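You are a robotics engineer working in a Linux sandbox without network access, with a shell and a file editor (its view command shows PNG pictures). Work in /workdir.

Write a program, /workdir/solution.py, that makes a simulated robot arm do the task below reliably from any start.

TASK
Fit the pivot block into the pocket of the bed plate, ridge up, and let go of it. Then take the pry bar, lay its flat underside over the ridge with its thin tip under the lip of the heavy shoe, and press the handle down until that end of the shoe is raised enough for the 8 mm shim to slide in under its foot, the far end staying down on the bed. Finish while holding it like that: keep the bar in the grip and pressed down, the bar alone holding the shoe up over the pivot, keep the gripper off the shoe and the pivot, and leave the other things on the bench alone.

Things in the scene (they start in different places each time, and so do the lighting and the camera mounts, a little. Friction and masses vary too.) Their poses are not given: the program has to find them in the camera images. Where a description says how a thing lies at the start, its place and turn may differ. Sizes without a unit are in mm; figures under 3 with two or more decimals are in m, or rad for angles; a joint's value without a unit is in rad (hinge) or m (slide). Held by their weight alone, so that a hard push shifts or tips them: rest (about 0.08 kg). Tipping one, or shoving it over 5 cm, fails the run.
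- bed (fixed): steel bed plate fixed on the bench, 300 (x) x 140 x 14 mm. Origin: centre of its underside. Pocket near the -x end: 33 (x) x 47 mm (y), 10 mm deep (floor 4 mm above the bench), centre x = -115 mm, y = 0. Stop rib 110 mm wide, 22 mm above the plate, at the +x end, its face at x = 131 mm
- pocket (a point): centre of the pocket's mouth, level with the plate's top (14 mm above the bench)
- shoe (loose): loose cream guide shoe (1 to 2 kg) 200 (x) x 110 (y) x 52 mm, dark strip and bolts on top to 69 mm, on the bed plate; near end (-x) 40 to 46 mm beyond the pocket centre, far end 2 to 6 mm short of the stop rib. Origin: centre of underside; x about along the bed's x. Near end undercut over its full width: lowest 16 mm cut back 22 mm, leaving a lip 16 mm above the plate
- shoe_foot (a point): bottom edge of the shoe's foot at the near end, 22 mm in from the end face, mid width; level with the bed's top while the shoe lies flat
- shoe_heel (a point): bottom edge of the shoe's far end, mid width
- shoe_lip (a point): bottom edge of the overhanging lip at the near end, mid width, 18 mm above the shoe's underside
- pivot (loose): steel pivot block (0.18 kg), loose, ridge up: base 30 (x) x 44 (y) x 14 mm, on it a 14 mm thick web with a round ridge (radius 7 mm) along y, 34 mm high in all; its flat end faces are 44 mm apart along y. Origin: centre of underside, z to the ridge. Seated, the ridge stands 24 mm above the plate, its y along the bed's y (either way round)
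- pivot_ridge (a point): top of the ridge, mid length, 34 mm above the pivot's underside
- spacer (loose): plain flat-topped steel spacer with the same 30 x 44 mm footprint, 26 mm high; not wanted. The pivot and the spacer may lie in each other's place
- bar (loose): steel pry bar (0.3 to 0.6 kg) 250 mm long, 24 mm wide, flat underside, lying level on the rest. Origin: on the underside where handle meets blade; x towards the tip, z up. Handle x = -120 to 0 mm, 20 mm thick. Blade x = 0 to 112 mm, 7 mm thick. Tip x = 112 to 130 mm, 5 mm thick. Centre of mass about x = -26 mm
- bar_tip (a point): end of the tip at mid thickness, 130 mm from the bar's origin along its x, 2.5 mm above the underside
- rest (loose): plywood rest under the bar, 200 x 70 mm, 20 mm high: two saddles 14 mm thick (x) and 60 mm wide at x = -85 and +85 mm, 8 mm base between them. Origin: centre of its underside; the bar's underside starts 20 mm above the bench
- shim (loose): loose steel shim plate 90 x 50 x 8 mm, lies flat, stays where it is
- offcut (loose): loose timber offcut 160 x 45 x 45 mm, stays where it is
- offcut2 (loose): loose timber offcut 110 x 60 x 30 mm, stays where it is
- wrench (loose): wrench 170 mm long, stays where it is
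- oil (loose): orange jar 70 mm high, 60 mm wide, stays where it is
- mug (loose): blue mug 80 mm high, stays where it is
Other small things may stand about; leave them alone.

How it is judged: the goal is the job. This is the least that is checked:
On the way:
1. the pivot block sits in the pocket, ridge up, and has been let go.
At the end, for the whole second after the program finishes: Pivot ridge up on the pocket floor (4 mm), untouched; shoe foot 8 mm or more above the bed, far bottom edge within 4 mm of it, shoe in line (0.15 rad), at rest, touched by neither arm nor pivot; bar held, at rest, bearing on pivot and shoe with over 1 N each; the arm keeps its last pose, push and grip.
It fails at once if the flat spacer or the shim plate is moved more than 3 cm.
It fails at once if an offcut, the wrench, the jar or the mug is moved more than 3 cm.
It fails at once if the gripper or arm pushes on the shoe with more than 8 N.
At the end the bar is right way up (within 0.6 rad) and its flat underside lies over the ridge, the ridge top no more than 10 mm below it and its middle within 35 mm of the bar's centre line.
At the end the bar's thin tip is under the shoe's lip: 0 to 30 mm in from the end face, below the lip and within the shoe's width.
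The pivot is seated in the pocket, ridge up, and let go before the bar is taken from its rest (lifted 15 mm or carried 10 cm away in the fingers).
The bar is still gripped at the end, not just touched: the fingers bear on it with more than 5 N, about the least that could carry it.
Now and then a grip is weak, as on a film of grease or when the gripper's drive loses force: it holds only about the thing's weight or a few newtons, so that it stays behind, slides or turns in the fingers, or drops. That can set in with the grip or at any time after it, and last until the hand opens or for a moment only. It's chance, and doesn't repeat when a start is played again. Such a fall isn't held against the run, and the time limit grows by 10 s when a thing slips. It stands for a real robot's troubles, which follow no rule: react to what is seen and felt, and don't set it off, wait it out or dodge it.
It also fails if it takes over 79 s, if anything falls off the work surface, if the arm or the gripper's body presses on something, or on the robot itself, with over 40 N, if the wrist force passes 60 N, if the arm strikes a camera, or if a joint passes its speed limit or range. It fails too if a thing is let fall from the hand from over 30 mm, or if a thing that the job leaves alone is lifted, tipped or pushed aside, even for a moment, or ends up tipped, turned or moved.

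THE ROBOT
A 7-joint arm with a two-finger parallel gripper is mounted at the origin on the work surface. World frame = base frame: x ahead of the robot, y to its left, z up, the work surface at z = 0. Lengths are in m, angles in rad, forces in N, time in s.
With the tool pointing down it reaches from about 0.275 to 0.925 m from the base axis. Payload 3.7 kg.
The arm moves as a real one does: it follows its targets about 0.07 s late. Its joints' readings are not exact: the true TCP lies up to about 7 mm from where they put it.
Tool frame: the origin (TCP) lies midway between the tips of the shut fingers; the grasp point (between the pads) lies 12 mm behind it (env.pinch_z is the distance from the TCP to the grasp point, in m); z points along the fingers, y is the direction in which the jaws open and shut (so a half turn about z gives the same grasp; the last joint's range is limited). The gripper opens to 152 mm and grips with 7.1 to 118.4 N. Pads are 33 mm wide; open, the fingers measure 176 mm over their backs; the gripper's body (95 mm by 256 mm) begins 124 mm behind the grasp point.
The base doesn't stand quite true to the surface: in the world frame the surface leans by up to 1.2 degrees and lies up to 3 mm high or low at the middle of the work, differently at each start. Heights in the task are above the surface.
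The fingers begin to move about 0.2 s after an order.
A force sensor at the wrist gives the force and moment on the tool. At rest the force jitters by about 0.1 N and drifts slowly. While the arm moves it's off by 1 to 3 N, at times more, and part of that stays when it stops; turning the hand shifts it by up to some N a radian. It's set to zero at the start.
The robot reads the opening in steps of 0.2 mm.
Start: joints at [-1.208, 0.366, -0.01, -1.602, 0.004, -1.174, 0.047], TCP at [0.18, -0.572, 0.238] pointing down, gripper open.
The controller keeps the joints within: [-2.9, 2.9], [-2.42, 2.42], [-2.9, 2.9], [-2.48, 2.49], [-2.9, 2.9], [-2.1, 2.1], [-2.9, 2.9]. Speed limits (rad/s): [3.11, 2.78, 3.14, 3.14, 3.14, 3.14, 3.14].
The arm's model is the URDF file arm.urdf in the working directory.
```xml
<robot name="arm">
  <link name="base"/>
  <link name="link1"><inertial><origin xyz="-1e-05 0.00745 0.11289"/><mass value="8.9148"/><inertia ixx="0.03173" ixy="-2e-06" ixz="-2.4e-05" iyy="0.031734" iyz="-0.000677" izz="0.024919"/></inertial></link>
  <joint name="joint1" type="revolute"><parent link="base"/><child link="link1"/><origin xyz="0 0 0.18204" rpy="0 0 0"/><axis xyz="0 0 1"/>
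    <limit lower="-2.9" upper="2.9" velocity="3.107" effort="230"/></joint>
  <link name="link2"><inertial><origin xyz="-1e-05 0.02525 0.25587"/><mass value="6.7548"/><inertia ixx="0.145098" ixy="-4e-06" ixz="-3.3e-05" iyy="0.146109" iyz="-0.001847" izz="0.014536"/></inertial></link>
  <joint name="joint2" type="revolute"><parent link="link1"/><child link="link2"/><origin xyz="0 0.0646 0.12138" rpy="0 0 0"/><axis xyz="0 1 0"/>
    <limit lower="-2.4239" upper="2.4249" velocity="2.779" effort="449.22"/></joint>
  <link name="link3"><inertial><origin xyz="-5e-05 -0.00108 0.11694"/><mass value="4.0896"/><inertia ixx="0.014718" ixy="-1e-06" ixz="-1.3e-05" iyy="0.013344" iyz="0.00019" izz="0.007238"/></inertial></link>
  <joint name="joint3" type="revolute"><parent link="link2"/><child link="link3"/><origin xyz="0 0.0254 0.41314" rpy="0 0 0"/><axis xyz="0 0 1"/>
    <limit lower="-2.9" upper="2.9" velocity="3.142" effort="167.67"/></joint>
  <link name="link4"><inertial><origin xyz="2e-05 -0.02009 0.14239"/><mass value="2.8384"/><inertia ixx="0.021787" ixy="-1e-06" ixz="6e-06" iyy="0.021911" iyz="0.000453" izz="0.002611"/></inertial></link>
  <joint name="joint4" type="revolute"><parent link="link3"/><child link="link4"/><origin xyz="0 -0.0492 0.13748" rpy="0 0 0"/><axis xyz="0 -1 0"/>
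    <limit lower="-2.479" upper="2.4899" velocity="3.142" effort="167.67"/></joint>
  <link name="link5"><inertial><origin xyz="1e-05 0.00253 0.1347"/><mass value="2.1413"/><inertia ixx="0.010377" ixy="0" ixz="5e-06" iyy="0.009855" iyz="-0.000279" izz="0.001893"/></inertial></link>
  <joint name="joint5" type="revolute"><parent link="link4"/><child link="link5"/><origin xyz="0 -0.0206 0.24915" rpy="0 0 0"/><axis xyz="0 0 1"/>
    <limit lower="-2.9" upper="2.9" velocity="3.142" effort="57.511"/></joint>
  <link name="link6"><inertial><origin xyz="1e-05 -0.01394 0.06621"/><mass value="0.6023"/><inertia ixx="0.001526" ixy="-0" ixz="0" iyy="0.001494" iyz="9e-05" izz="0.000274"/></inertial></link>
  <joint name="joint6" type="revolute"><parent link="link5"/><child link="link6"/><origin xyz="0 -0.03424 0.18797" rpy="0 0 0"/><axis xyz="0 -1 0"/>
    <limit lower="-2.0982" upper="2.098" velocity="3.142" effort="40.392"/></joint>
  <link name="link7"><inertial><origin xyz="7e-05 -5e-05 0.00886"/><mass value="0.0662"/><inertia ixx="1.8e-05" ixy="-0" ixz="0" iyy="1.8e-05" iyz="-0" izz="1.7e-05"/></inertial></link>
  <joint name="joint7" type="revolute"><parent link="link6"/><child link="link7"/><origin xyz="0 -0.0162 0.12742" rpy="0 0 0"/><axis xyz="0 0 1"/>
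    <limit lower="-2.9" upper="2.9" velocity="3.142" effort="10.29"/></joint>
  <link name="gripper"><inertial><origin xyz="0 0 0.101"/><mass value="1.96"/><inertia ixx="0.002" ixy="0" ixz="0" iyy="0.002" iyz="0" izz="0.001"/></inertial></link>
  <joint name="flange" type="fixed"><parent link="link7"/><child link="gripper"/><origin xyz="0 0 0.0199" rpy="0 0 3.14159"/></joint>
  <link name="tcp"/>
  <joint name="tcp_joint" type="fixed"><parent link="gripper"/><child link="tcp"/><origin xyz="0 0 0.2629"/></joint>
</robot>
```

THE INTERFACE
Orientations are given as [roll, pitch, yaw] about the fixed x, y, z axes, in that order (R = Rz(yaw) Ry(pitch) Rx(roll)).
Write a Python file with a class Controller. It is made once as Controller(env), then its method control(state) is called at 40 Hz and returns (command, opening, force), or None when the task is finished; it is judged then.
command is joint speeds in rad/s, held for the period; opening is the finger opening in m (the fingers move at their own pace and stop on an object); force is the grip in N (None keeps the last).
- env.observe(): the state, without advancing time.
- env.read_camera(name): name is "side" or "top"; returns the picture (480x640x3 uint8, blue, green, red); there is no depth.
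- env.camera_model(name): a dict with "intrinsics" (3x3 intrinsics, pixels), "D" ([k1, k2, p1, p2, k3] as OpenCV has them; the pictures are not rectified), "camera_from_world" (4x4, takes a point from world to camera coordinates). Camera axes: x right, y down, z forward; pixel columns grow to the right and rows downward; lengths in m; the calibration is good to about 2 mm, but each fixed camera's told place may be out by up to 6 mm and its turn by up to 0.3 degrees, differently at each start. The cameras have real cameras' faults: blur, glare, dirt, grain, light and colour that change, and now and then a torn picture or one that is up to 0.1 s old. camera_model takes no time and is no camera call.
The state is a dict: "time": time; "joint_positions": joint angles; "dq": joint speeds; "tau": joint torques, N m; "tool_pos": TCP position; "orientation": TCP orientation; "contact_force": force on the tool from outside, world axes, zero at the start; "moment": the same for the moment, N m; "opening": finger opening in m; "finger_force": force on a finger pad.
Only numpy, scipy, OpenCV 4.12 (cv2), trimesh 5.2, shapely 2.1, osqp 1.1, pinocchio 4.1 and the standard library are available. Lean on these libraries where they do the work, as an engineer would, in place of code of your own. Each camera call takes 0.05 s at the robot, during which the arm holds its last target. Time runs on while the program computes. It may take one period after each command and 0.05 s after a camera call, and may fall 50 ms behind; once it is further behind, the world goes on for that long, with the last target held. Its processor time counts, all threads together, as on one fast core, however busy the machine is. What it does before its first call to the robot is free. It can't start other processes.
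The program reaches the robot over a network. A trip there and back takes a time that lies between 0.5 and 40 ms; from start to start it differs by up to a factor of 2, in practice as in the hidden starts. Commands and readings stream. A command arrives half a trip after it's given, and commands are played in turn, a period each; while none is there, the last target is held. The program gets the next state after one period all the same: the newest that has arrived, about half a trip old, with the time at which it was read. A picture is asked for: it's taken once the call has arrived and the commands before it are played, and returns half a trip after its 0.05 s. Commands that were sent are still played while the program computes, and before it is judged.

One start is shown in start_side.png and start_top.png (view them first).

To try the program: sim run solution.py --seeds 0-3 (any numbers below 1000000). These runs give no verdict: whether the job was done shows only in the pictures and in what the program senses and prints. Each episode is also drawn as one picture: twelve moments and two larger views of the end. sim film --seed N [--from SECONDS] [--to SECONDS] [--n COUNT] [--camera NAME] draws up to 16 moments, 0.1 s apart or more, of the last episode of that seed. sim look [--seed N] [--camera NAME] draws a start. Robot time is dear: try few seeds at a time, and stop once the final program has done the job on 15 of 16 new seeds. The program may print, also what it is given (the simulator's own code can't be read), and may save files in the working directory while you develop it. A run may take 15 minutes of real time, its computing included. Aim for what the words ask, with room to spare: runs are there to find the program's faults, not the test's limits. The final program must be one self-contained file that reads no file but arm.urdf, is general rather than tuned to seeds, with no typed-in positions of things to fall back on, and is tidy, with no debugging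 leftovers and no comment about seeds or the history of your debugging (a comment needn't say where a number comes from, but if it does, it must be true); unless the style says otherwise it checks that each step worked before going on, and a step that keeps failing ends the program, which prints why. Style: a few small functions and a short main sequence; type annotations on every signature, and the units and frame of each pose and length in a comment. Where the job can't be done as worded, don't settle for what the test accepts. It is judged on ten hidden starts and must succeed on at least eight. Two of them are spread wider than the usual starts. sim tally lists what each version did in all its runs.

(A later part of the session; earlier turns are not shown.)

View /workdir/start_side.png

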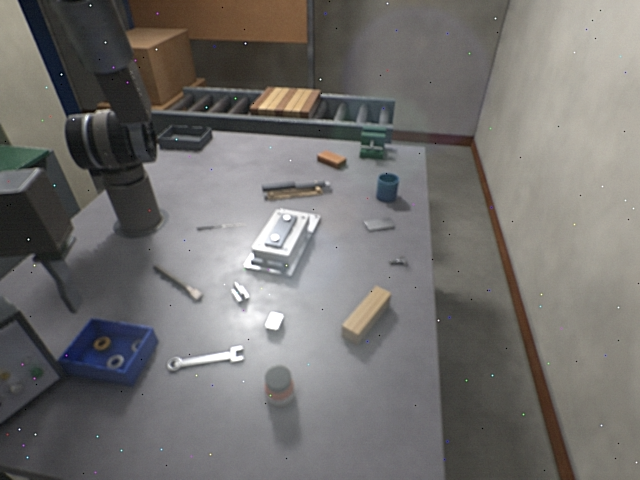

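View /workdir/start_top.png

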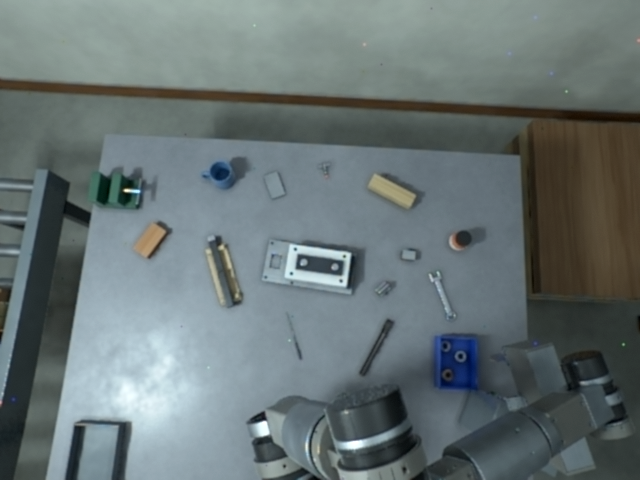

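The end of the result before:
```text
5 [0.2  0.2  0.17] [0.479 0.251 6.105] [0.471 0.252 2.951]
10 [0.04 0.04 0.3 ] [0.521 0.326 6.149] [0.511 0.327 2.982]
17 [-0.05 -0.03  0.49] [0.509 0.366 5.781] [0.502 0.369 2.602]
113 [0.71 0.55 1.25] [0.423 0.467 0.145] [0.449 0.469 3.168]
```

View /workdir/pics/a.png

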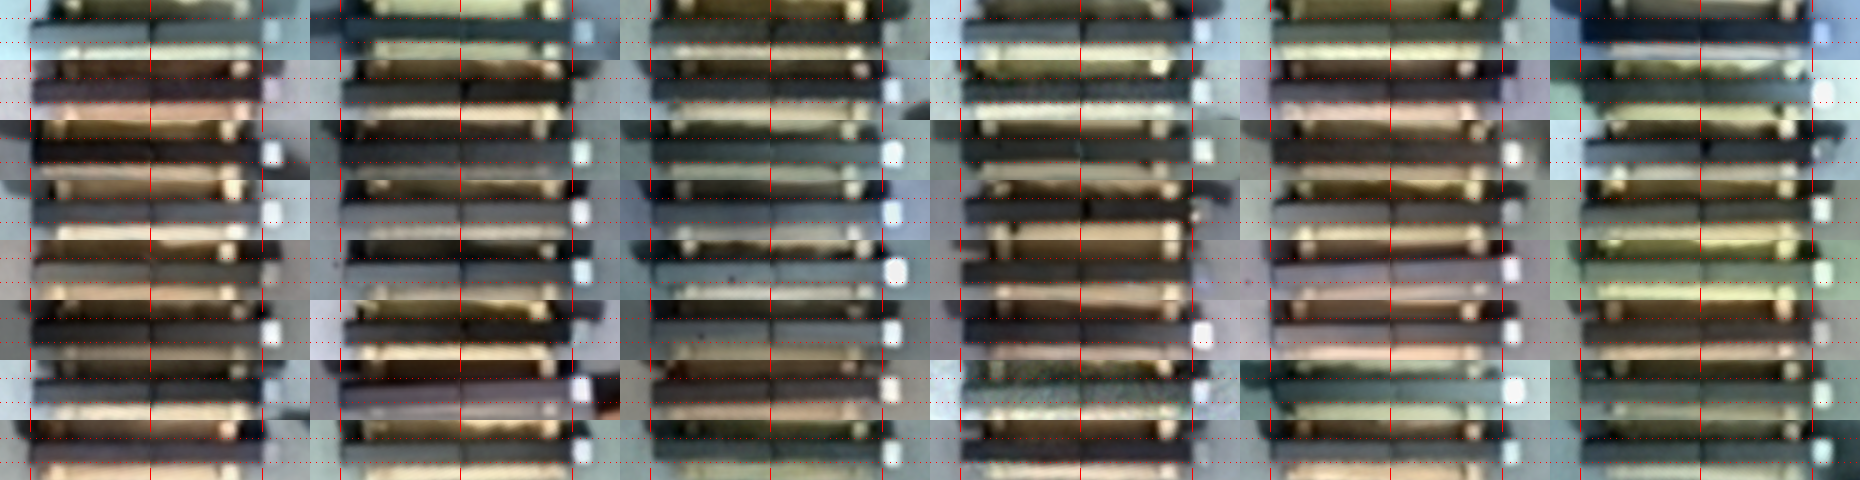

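```bash
cd /workdir; sed -n '225,400p' part_vision.py
```

```bash
cd /workdir; cat part_robot.py; sim tally | tail -20
```

```text
    scores = np.array([score(lambda xs, ys: at(yaw, xs, ys)) for yaw in yaws])
    return peaks(scores.max(0), yaws[scores.argmax(0)], GRID[::2, ::2], count, 0.1)


def shoe_pattern(at: Callable) -> Array:
    """A bright frame round a dark strip."""
    frame = np.minimum(at([-55, 0, 55], [-42, 42]).min((0, 1)), at([-88, 88], [-15, 15]).min((0, 1)))
    strip = at([-60, -25, 0, 25, 60], [-15, 15]).mean(0).max(0)
    return frame - strip + np.minimum(frame - at([-60, 0, 60], [-85, 85]).mean((0, 1)), 0)


def stripe_pattern(at: Callable) -> Array:
    """A bar-sized stripe that is lower in value than both its sides."""
    values = at(range(-90, 91, 20), [-21, 0, 21])
    halves = values.reshape(2, 5, *values.shape[1:]).mean(1)
    return (np.minimum(halves[:, 0], halves[:, 2]) - halves[:, 1]).min(0)


def pocket_beside(top: View, shoe: Array) -> tuple[float, Array]:
    """Contrast and spot of the best match for the bed's holes and pocket beyond either end of a shoe."""
    dark = cv2.GaussianBlur(top.grey, (0, 0), 2.0) - cv2.GaussianBlur(top.grey, (0, 0), 0.7)

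    def darkest(spots: Array) -> tuple[float, Array]:
        values = top.read(dark, spots, BED_HOLES + POCKET_RIM, PLATE)
        scores = values[:, :2].min(1) + values[:, :2].mean(1) + values[:, 2:].mean(1) / 2
        return scores.max(), spots[scores.argmax()]

    steps = np.linspace(-1, 1, 11)
    ends = [nudged(nudged(shoe, dyaw=flip), -0.143) for flip in (0, np.pi)]
    _, rough = darkest(np.vstack([around(end, steps * 0.008, steps * 0.014, steps * 0.06) for end in ends]))
    return darkest(around(rough, steps * 0.002, steps * 0.002, steps * 0.015))


def find_pocket(top: View) -> tuple[Array, Array]:
    """Spots of the pocket (x towards the shoe) and of the shoe."""
    found = []
    for start in sweep(top.plan(0.07).mean(2), shoe_pattern, 5):
        pixels = top.window(placed(SHOE, start), 2)[:, ::2]
        shoe, misfit = top.fit(SHOE, [start], pixels)
        contrast, pocket = pocket_beside(top, shoe)
        found.append((contrast * (top.misfit(placed(NOTHING, shoe), pixels, None) - misfit), pocket, shoe))
    evidence, pocket, shoe = max(found, key=lambda f: f[0])
    if evidence < 0.15:
        raise StepFailed("the bed's pocket is not in the picture")
    return pocket, shoe


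def find_sun(top: View, pocket: Array, shoe: Array) -> Array:
    """Run of shadows along world x and y for each unit of height, from the shoe's shadow."""
    solid = placed(BED, pocket) + placed(SHOE, shoe)
    pixels = top.window(solid, 25)[:, ::7]
    starts = [np.array([np.cos(a), np.sin(a)]) for a in np.radians(np.arange(0, 360, 20))]
    return refine(lambda sun: top.residual(solid, pixels, sun), starts, [0.1, 0.1])[0]


def streaks(top: View, count: int) -> list[Array]:
    """Spots of small, free-standing things with parallel lines on them (y along the lines)."""
    plan = top.plan(0.026).mean(2)
    gx, gy = np.gradient(plan - cv2.GaussianBlur(plan, (0, 0), 1.5))
    radius = np.hypot(*np.mgrid[-15:16, -15:16]) * CELL
    disc, ring = np.exp(-(radius / 0.016) ** 2), 1.0 * (np.abs(radius - 0.038) < 0.007)
    along, across, clutter = [cv2.filter2D(values, -1, kernel / kernel.sum()) for values, kernel in
                              ((gx * gx - gy * gy, disc), (2 * gx * gy, disc), (np.hypot(gx, gy), ring))]
    return peaks(np.hypot(along, across) ** 0.5 / (clutter + 0.003), np.arctan2(across, along) / 2, GRID, count)


def pivot_outline(top: View, spot: Array, sun: Array, z: float) -> tuple[float, Array]:
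    """How much better a pivot standing at height z (m) explains the top view than no thing or a long one; its spot."""
    near = np.linspace(-0.006, 0.006, 3)
    pixels = top.window(placed([box(-20, 20, 24, 0, 34)], spot, z), 4)
    spot, pivot = top.fit(PIVOT, around(spot, near, near), pixels, sun, z)
    rail = min(top.misfit(placed(RAIL, near_by, z), pixels, sun) for near_by in around(spot, near / 3, [0], [0, np.pi]))
    return top.misfit(placed(NOTHING, spot, z), pixels, None) + 2 * rail - 3 * pivot, spot


def pivot_evidence(top: View, side: View, spot: Array, sun: Array) -> float:
    """How much better a pivot at the spot explains the side view than no thing, and both views than the spacer."""
    near, wide = np.linspace(-0.006, 0.006, 3), np.linspace(-0.012, 0.012, 5)
    pixels = top.window(placed([box(-17, 17, 23, 0, 34)], spot), 3)
    block, spacer = top.fit(SPACER, around(spot, near, near, np.radians(range(0, 180, 30))), pixels, sun)
    ridged = spacer - top.misfit(placed(PIVOT, spot), pixels, sun)
    pixels = side.window(placed([box(-22, 22, 28, 0, 36)], spot), 4)
    other, pivot = side.fit(PIVOT, around(spot, wide, wide), pixels, sun)
    r2 = side.fit(SPACER, around(np.r_[other[:2], block[2]], wide, wide), pixels, sun)[1] - pivot
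    face = np.array([[(x, y, 26) for x in range(-8, 9, 2)] for y in range(-14, 15, 4)]) * MM
    plain = top.sample(top.grey, placed([face], block)[0]).std()  # the spacer's top is of one shade
    discord = 100 * max(np.linalg.norm((other - spot)[:2]) - 0.015, 0) + 4 * abs(other[2] - spot[2])
    return np.array([side.misfit(placed(NOTHING, spot), pixels, None) - pivot, ridged, r2, plain, discord])


def find_pivot(top: View, side: View, pocket: Array, sun: Array) -> Array:
    """Spot of the pivot, standing ridge up on the bench."""
    bench = cv2.medianBlur((top.image * 40).astype(np.uint8), 101) / np.float32(40)
    foreign = np.abs(top.image - bench).max(2)
    angles = np.radians(np.arange(0, 360, 10))
    ring = 0.042 * np.dstack([np.cos(angles), np.sin(angles), np.full(angles.shape, 0.2)])
    found = []
    for spot in streaks(top, 50):
        local = pose_of(pocket).actInv(np.r_[spot[:2], 0])
        bare = np.mean(top.sample(foreign, ring + np.r_[spot[:2], 0]) < 0.1)
        if bare > 0.2 and not (-0.04 < local[0] < 0.27 and abs(local[1]) < 0.075):
            evidence, spot = pivot_outline(top, spot, sun, 0.0)
            found.append((evidence - 3 * max(0.7 - bare, 0), spot))
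    found = sorted(found, key=lambda f: -f[0])
    return len(found), [(np.r_[e, pivot_evidence(top, side, s, sun)], s) for e, s in found[:10]]


def tip_evidence(top: View, side: View, bar: Array, z: float) -> float:
    """How well a bar at this spot and height (m) agrees with a bright tip from above and a thick handle from aside."""
    tip, *beside = top.read(top.grey, bar[None], [(121, 0, 5), (121, -21, 5), (121, 21, 5), (139, 0, 5)], z)[0]
    rows = [(x, 0, up) for up in range(-30, 40, 3) for x in range(-85, -24, 10)]
    handle = side.read(side.grey, bar[None], rows, z).reshape(-1, 7).mean(1).min()
    return 2 * tip - max(beside) - np.median(beside) - handle


def fit_bar(top: View, side: View, shade: Array, z: float) -> Array:
    """Spot of the bar, its underside at about z (m); shade is a top view in which it is lower than its flanks."""
    plan = cv2.GaussianBlur(top.sample(shade, np.dstack([GRID, np.full(GRID.shape[:2], z + 0.01)])), (0, 0), 1)
    rough = sweep(plan, stripe_pattern)[0]
    flanks = [(x, y, 12 if x < 0 else 5) for y in (-19, -5, 19, 5) for x in range(-105, 106, 30)]
    ends = [(x, y, up) for x, up in ((117, 6), (107, 6), (-125, 18), (-115, 18)) for y in (-5, 5)]

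    def best(spots: Array) -> Array:
        edges = top.read(shade, spots, flanks, z).reshape(-1, 2, 2, 8)
        tip, blade, bench, handle = top.read(top.grey, spots, ends, z).reshape(-1, 4, 2).mean(2).T
        score = 4 * np.tanh(2 * (edges[:, :, 0] - edges[:, :, 1])).mean((1, 2)) + tip - blade + (bench - handle) / 2
        return spots[score.argmax()]

    steps, spots = np.linspace(-1, 1, 9), []
    for spot in around(rough, [0], [0], [0, np.pi]):
        spot = best(around(spot, np.arange(-0.07, 0.07, 0.004), steps * 0.012, steps * 0.1))
        spots.append(best(around(spot, steps * 0.004, steps * 0.003, steps * 0.025)))
    return max(spots, key=lambda spot: tip_evidence(top, side, spot, z))


def find_bar(top: View, side: View) -> Array:
    """Spot of the bar: a grey stripe across the yellow plywood of its rest."""
    yellow = top.image @ YELLOW
    return fit_bar(top, side, 3 * np.maximum(yellow - np.median(top.plan(0) @ YELLOW), 0), REST_HEIGHT)


def tall_things(top: View, rest: Array) -> Array:
    """World x, y of the cells taken by the mug, the jar and the offcuts, which all are coloured."""
    plan = top.plan(0.05)
    tint = plan[..., 2] - plan[..., 0]
    coloured = np.abs(tint - np.median(tint)) > 0.17
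    cells = GRID[cv2.morphologyEx(coloured.astype(np.uint8), cv2.MORPH_OPEN, np.ones((3, 3))) > 0]
    local = (cells - rest[:2]) @ pose_of(rest).rotation[:2, :2]
    return cells[(np.abs(local) > [0.135, 0.06]).any(1)]


def clear_skew(pocket: Array, obstacles: Array) -> float:
    """The least angle (rad) between bar and bed at which the handle comes down clear of tall things."""
    def merit(skew: float) -> float:
        local = (obstacles - pocket[:2]) @ turn("z", pocket[2] + skew).rotation[:2, :2]
        gaps = np.hypot(*np.maximum(np.abs(local + [0.1, 0]) - [0.1, 0.012], 0).T)
        return gaps.min(initial=0.02) - 0.01 * abs(skew)

    return max(np.radians(np.arange(-28, 29, 4)), key=merit)
```

```text


# ---------------------------------------------------------------- the arm

DT = 0.025  # s, control period
DOWN = turn("x", np.pi)  # the tool pointing down, in an upright frame; the jaws move along y
TRAVEL = 0.125  # m, height at which fingertips and loads clear everything on the bench
TOUCH = 4.0  # N, the force that counts as contact
CREEP = 0.007  # m/s for touching downwards, where the arm is stiff: each mm/s gives up to 6 N
GLIDE = 0.014  # m/s for touching sideways, where the wrist gives


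class Servo:
    """Offsets to the joint targets that make the joints' PID loops overcome friction at once.

    Without them a joint stands still for some millimetres of travel whenever it turns round.
    The constants were fitted to the joint torques of slow moves.
    """

    STIFFNESS = np.array([3400, 6400, 2390, 2400, 820, 573, 400])  # N m/rad
    DAMPING = np.array([290, 464, 118, 112, 18, 15, 2.4])  # N m s/rad
    FRICTION = np.array([17.3, 36.5, 10.0, 13.0, 4.1, 2.45, 0.78])  # N m
    RESET, LAG = 0.25, 0.05  # s: integral time, and lag of the filter on the targets
    FREEZE = 0.3  # rad/s: the integrals stand still while any joint turns faster

    def __init__(self) -> None:
        self.load = np.zeros((6, 7))  # torque against friction as a share of it: the last periods, newest first
        self.filtered, self.owed = np.zeros(7), np.zeros(7)  # offset (rad); torque the integral has yet to take (N m)

    def offset(self, change: Array, speed: Array, torque: Array) -> Array:
        """Offset (rad) for a change of target (rad), given joint speeds (rad/s) and torques less gravity (N m)."""
        surprise = np.clip(torque / self.FRICTION, -1, 1) - self.load[2:5].mean(0)
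        steady = (np.abs(speed) < 0.004) & (np.ptp(self.load, axis=0) < 0.3)
        self.load = np.clip(self.load + 0.5 * steady * surprise, -1, 1)
        load = np.clip(self.load[0] + change / 2e-4, -1, 1)
        self.owed += (load - self.load[0]) * self.FRICTION
        self.load = np.vstack([load, self.load[:-1]])
        last, integral = self.filtered, self.STIFFNESS * DT / self.RESET * (np.abs(speed).max() < self.FREEZE)
        self.filtered = (self.owed + self.DAMPING / DT * last) / (self.DAMPING / DT + self.STIFFNESS + integral)
        self.owed -= integral * self.filtered
        return self.filtered + self.LAG / DT * (self.filtered - last) * 0.8


class Arm:
    """Cartesian moves of a work frame fixed to the tool: the fingertips, or the thing they hold."""

    def __init__(self, state: dict) -> None:
        self.model = pin.buildModelFromUrdf("arm.urdf")
        self.data, self.tcp = self.model.createData(), self.model.getFrameId("tcp")
        self.state, self.q = state, np.array(state["joint_positions"])  # q: joint targets
        self.servo, self.sent = Servo(), self.q  # sent: the targets with the servo's offsets
        self.opening, self.force = state["opening"], 20.0
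        self.tool = DOWN  # pose of the TCP in the work frame
        self.held = None  # m, width of the thing in the grip

    def pose(self, q: Array | None = None) -> Pose:
        """World pose of the work frame at joint angles q, by default the targets."""
        pin.framesForwardKinematics(self.model, self.data, self.q if q is None else q)
        return self.data.oMf[self.tcp] * self.tool.inverse()

    def measured(self) -> Pose:
        """World pose of the work frame by the joint readings."""
        return self.pose(np.array(self.state["joint_positions"]))

    def step(self, goal: Pose | None = None) -> Steps:
        """One period, steering the work frame to the goal or holding still; watches the grip."""
        change = np.zeros(7)
        if goal is not None:
            now, goal = self.pose() * self.tool, goal * self.tool
            error = np.r_[goal.translation - now.translation, pin.log3(goal.rotation @ now.rotation.T)]
            if np.linalg.norm(error[:3]) > 0.06:
                raise StepFailed("the arm cannot reach the pose")
            jacobian = pin.computeFrameJacobian(self.model, self.data, self.q, self.tcp, pin.LOCAL_WORLD_ALIGNED)
            jacobian[:, 2] = 0  # joint 3 stays put, which keeps the elbow up
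            change = np.linalg.lstsq(jacobian, error, rcond=1e-3)[0]
            change /= max(1.0, np.max(np.abs(change) / (0.7 * DT * self.model.velocityLimit)))
        if np.any(np.abs(self.q + change) > self.model.upperPositionLimit - 0.04):
            raise StepFailed("a joint would pass its range")
        self.q = self.q + change
        torque = self.state["tau"] - pin.computeGeneralizedGravity(self.model, self.data, self.q)
        last, self.sent = self.sent, self.q + self.servo.offset(change, self.state["dq"], torque)
        self.state = yield (self.sent - last) / DT, self.opening, self.force
        if self.held is not None and (abs(self.state["opening"] - self.held) > 0.003
                                      or self.state["finger_force"] < 0.4 * self.force):
            self.held = None
            raise StepFailed("the grip gave way")

    def wait(self, duration: float) -> Steps:
        """Hold still (s); return the mean force (N, world axes) over the last 0.1 s."""
        forces = []
        for _ in range(round(duration / DT)):
            yield from self.step()
            forces.append(self.state["contact_force"])
        return np.mean(forces[-4:], axis=0)

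    def move(self, goal: Pose, speed: float = 0.45) -> Steps:
        """Straight, smooth move to a world pose at a mean speed (m/s) of at most the one given."""
        start = self.pose()
        run, spin = goal.translation - start.translation, pin.log3(start.rotation.T @ goal.rotation)
        swing = np.angle(complex(*goal.translation[:2]) / complex(*start.translation[:2]))
        if abs(spin[2]) > 1 and abs(self.q[6] + swing - spin[2]) > 2.8:  # the last joint has to go the long way
            spin *= 1 - 2 * np.pi / np.linalg.norm(spin)
        length, angle = np.linalg.norm(run), np.linalg.norm(spin)
        duration = max(length / speed, 2.1 * length ** 0.5, angle / 1.0, 1.2 * angle ** 0.5, 0.15)
        for t in np.linspace(0, 1, round(duration / DT) + 1)[1:]:
            s = t ** 3 * (10 - 15 * t + 6 * t * t)
            yield from self.step(Pose(start.rotation @ pin.exp3(s * spin), start.translation + s * run))
        yield from self.step(goal)

    def travel(self, goal: Pose) -> Steps:
        """Rise to the travel height, cross over to above the world pose and come down to it."""
        start = self.pose()
        yield from self.move(shift(z=max(TRAVEL - start.translation[2], 0)) * start)
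        yield from self.move(shift(z=max(TRAVEL - goal.translation[2], 0)) * goal)
        yield from self.move(goal)

    def probe(self, direction: Array, reach: float, speed: float = CREEP, feel: Array | None = None) -> Steps:
        """Advance along a world direction by up to reach (m), at speed (m/s), until something resists.

        Returns the measured world pose of the work frame at the contact, and eases off; None if nothing is met.
        feel is the direction of the expected force; by default it opposes the motion.
        """
        feel = -direction if feel is None else feel
        start, bias = self.pose(), (yield from self.wait(0.25))
        trim = np.zeros(3)  # m, holds the joint readings on the line
        for gone in np.arange(0, reach + 4 * speed * DT, speed * DT):
            yield from self.step(shift(*direction * min(gone, reach) + trim) * start)
            force, stray = self.state["contact_force"] - bias, self.measured().translation - start.translation
            if force @ feel > TOUCH or np.linalg.norm(force) > 3 * TOUCH:
                contact = self.measured()
                yield from self.step(shift(*direction * (stray @ direction - 0.001) + trim) * start)
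                return contact
            trim -= 0.05 * (stray - direction * (stray @ direction))
        return None

    def fingers(self, opening: float, force: float = 20.0) -> Steps:
        """Order an opening (m) and grip (N), wait until the fingers stop, and return the opening."""
        self.held, self.opening, self.force = None, opening, force
        readings = []
        while len(readings) < 12 or np.ptp(readings[-4:]) > 0.0003 and len(readings) < 120:
            yield from self.step()
            readings.append(self.state["opening"])
        return readings[-1]

    def grip(self, width: float, force: float) -> Steps:
        """Close on a thing of the given width (m) with the given force (N), and check that it is there."""
        opening = yield from self.fingers(0.0, force)
        if abs(opening - width) > 0.002:
            raise StepFailed(f"the fingers closed to {opening / MM:.1f} mm, not {width / MM:.0f} mm")
        self.held = opening


# ---------------------------------------------------------------- the job

TILT = np.radians(13)  # of the pivot about both level axes while its corner feels for the pocket


def required(contact: Pose | None, what: str) -> Pose:
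    """The contact pose of a probe that had to find something."""
    if contact is None:
        raise StepFailed(f"did not feel {what}")
    return contact


def hand_for(uses: list[Pose], tool: Pose) -> Pose:
    """The tool pose in the work frame, or its half turn: whichever keeps the wrist further from its stops."""
    def wrist(option: Pose) -> float:
        poses = [use * option for use in uses]
        return max(abs(np.angle(complex(*p.translation[:2]) / complex(*p.rotation[:2, 0]))) for p in poses)

    return min((tool, tool * turn("z", np.pi)), key=wrist)


def take_pivot(arm: Arm, spot: Array, pocket: Array) -> Steps:
    """Grip the pivot across its web, just above the ledges; the work frame becomes the pivot's own."""
    at = min((pose_of(spot), pose_of(nudged(spot, dyaw=np.pi))), key=lambda p: -p.rotation[:, 0] @ pose_of(pocket).rotation[:, 0])
    arm.tool = hand_for([at, pose_of(pocket)], shift(z=0.016) * turn("z", np.pi / 2) * DOWN)
    arm.opening = 0.054
    yield from arm.travel(shift(z=0.012) * at)
    while (yield from arm.fingers(0.0, 12.0)) < 0.008:
        if arm.pose().translation[2] < 0:
            raise StepFailed("the pivot is not between the fingers")
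        yield from arm.fingers(0.054)
        yield from arm.move(shift(z=-0.007) * arm.pose())
    print('centre', arm.state['opening'])
    yield from arm.fingers(0.019)
    ledge = required((yield from arm.probe(-Z, 0.026)), "the pivot's ledges")
    yield from arm.move(shift(z=ledge.translation[2] + 0.002 - arm.pose().translation[2]) * arm.pose())
    print('ledge', ledge.translation, at.translation)
    yield from arm.grip(0.014, 90.0)
    return ledge.translation[2] + 0.002


def feel_pocket(arm: Arm, bed: Pose, side: float) -> Steps:
    """Dip a corner of the held pivot into the pocket and touch two walls.

    bed is the rough world pose of the pocket's mouth; the hand leans away from the shoe and to the
    side (+1 or -1 along the bed's y). Returns the pose at which the pivot's underside lies in the mouth.
    """
    corner = shift(-0.015, 0.022 * side)  # in the pivot's frame
    tilted = turn("y", -TILT) * turn("x", -TILT * side) * corner.inverse()

    def corner_at(point: Array) -> Pose:
        return bed * shift(*point * [1, side, 1]) * tilted

    def corner_of(pose: Pose) -> Array:
        return bed.actInv((pose * corner).translation) * [1, side, 1]

    yield from arm.travel(corner_at(np.array([-0.012, 0.046, 0.012])))
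    plate = corner_of(required((yield from arm.probe(-Z, 0.026)), "the bed"))[2]
    for x, y in ((-0.004, 0.004), (0.006, -0.008), (-0.012, 0.014)):
        yield from arm.move(corner_at(np.r_[corner_of(arm.pose())[:2], plate + 0.004]))
        yield from arm.move(corner_at(np.array([x, y, plate + 0.004])))
        yield from arm.probe(-Z, 0.008)
        print('plate', plate, 'dip', corner_of(arm.pose()))
        if corner_of(arm.pose())[2] < plate - 0.0012:
            break
    else:
        raise StepFailed("did not feel the pocket")
    end = corner_of(required((yield from arm.probe(-bed.rotation[:, 0], 0.032, GLIDE)), "the pocket's end"))
    yield from arm.move(corner_at(np.r_[end[0] + 0.004, end[1], plate - 0.003]))
    wall = corner_of(required((yield from arm.probe(side * bed.rotation[:, 1], 0.045, GLIDE)), "the pocket's side"))
    yield from arm.move(corner_at(np.r_[wall[0], wall[1] - 0.003, plate + 0.005]))
    print('walls', end, wall)
    x = end[0] - (plate - end[2]) * np.tan(TILT)  # the pivot's sides overhang its corner at the rim
    y = wall[1] + (plate - wall[2]) * np.tan(TILT)
    return bed * shift(x + 0.0165, side * (y - 0.0235), plate)


def seat_pivot(arm: Arm, mouth: Pose, side: float) -> Steps:
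    """Lower the pivot to the pocket's floor and let go; returns the world pose of its underside."""
    for x, y in ((0, 0), (0.0015, 0), (-0.0015, 0), (0, 0.0015), (0, -0.0015)):
        yield from arm.move(mouth * shift(x, y, 0.006))
        floor = required((yield from arm.probe(-Z, 0.022)), "the pocket's floor")
        depth = (mouth.translation - floor.translation)[2]
        print('seat', depth, mouth.actInv(floor.translation))
        if depth > 0.006:
            yield from arm.fingers(0.024)
            # A pivot held off centre along its ridge touched the plate with its corner that much higher or lower.
            return floor * shift(y=side * (depth - 0.010) / np.sin(TILT))
        yield from arm.move(shift(z=0.003) * floor)
    raise StepFailed("the pivot does not go into the pocket")


def take_bar(arm: Arm, bar: Pose, use: Pose) -> Steps:
    """Grip the bar's handle at the balance point; the work frame becomes the bar's own."""
    arm.tool = hand_for([bar, use], shift(x=-0.030, z=-0.003) * DOWN)
    start = arm.pose()
    yield from arm.move(shift(z=0.04) * start)
    arm.opening = 0.050
    yield from arm.travel(shift(z=0.002) * bar)
    base = required((yield from arm.probe(-Z, 0.034)), "the rest")
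    yield from arm.move(shift(z=0.008) * arm.pose())
    print('rest', base.translation, bar.translation)
    yield from arm.fingers(0.0, 15.0)
    yield from arm.grip(0.024, 110.0)


def lever(axis: Pose, slope: float, skew: float, reach: float, gap: float = 0.0) -> Pose:
    """World pose of the bar on the ridge whose axis has the given world pose.

    slope (rad) lowers the tip, skew (rad) turns the bar on the ridge, reach (m) is how far the tip's
    leading corner lies beyond the line of contact, and gap (m) is the air under the bar.
    """
    length = (reach - 0.012 * abs(np.sin(skew))) / np.cos(skew)
    return axis * turn("y", slope) * shift(z=0.007 + gap) * turn("z", skew) * shift(x=length - 0.130)


def pry(arm: Arm, seat: Pose, skew: float) -> Steps:
    """Lay the bar on the ridge, slide its tip under the lip and press the handle down."""
    axis, steep = seat * shift(z=0.027), np.radians(24)
    yield from arm.travel(lever(axis, steep, skew, 0.028, 0.010))
    normal = (axis * turn("y", steep)).rotation[:, 2]
    down = (axis * turn("y", steep)).rotation[:, 0]
    touch = required((yield from arm.probe(-normal, 0.020, 0.008)), "the ridge")
    gap = (touch.translation - lever(axis, steep, skew, 0.028).translation) @ normal
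    print('gap', gap)
    axis = shift(z=gap / normal[2]) * axis
    yield from arm.move(shift(*0.001 * normal) * touch)
    heading = arm.pose().rotation[:, 0]
    start = arm.pose()
    end = yield from arm.probe(heading, 0.045, GLIDE, Z)
    print('tip', end is None, (arm.pose().translation - start.translation) @ down + 0.028)
    reach = (arm.pose().translation - lever(axis, steep, skew, 0).translation) @ down - 0.006
    yield from arm.move(lever(axis, steep, skew, reach, 0.0005))
    bias = yield from arm.wait(0.25)
    gap, flat = 0.0005, np.radians(-1)
    for slope in np.interp(np.arange(0, 4.6, DT), [0, 0.4, 4.2], [steep, steep, flat]):
        push = (arm.state["contact_force"] - bias)[2]
        gap += np.clip((push - 5.5) * 0.0003, -0.003, 0.005) * DT
        yield from arm.step(lever(axis, slope, skew, reach + 0.007 * (steep - slope), gap))
    for _ in range(60):
        if (arm.state["contact_force"] - bias)[2] > 7:
            break
        yield from arm.step(shift(z=-0.002 * DT) * arm.pose())
    print('end', gap, (yield from arm.wait(0.3)) - bias, (yield from arm.wait(1.2)) - bias, arm.state['moment'], axis.actInv(arm.measured()*shift(x=.13)).translation)


def job(env: Any, arm: Arm) -> Steps:
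    """The whole task."""
    top, side = View(env, "top"), View(env, "side")
    pocket, shoe = find_pocket(top)
    sun = find_sun(top, pocket, shoe)
    pivot, bar = find_pivot(top, side, pocket, sun), find_bar(top, side)
    skew = clear_skew(pocket, tall_things(top, bar))
    yield from arm.move(shift(z=0.05) * arm.pose())
    bench = yield from take_pivot(arm, pivot, pocket)
    bed = pose_of(pocket, 0.014 + bench / 2)
    outwards = np.copysign(1, bed.rotation[:, 1] @ bed.translation)
    mouth = yield from feel_pocket(arm, bed, outwards)
    seat = yield from seat_pivot(arm, mouth, outwards)
    offset = seat.translation - pose_of(pocket, 0.004).translation
    print('offset', offset, 't', arm.state['time'])
    yield from take_bar(arm, shift(*offset) * pose_of(bar, REST_HEIGHT), seat)
    yield from pry(arm, seat, skew)


class Controller:
    """Runs the job, one command a period."""

    def __init__(self, env: Any) -> None:
        self.env, self.steps = env, None

    def control(self, state: dict) -> tuple[Array, float, float] | None:
        """Joint speeds (rad/s), opening (m) and grip (N), or None at the end."""
        try:
            if self.steps is None:
                self.steps = job(self.env, Arm(state))
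                return next(self.steps)
            return self.steps.send(state)
        except StepFailed as failure:
            print(f"Stopped: {failure}.")
        except StopIteration:
            pass
        return None
version 1, dev/grab.py: 2 runs, on seeds 0-1; peak wrist force 0 N, highest fall 0 mm, largest shift of a thing to be left alone 0 mm
version 2, dev/grab.py: 46 runs, on seeds 2-20,22-24,100-123; peak wrist force 0 N, highest fall 0 mm, largest shift of a thing to be left alone 0 mm
version 3, dev/logged.py: 1 runs, on seeds 1; peak wrist force 60 N, highest fall 0 mm, largest shift of a thing to be left alone 0 mm
version 4, dev/logged.py: 1 runs, on seeds 1; peak wrist force 60 N, highest fall 0 mm, largest shift of a thing to be left alone 0 mm
version 5, dev/logged.py: 1 runs, on seeds 1; peak wrist force 30 N, highest fall 0 mm, largest shift of a thing to be left alone 0 mm
version 6, dev/logged.py: 2 runs, on seeds 2-3; peak wrist force 4 N, highest fall 0 mm, largest shift of a thing to be left alone 0 mm
version 7, dev/logged.py: 1 runs, on seeds 1; peak wrist force 4 N, highest fall 0 mm, largest shift of a thing to be left alone 0 mm
version 8, dev/logged.py: 1 runs, on seeds 1; peak wrist force 8 N, highest fall 0 mm, largest shift of a thing to be left alone 0 mm
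version 9, dev/logged.py: 1 runs, on seeds 1; peak wrist force 14 N, highest fall 0 mm, largest shift of a thing to be left alone 0 mm
version 10, dev/logged.py: 4 runs, on seeds 0,2-4; peak wrist force 13 N, highest fall 0 mm, largest shift of a thing to be left alone 1 mm
The program as it stands hasn't run.
```

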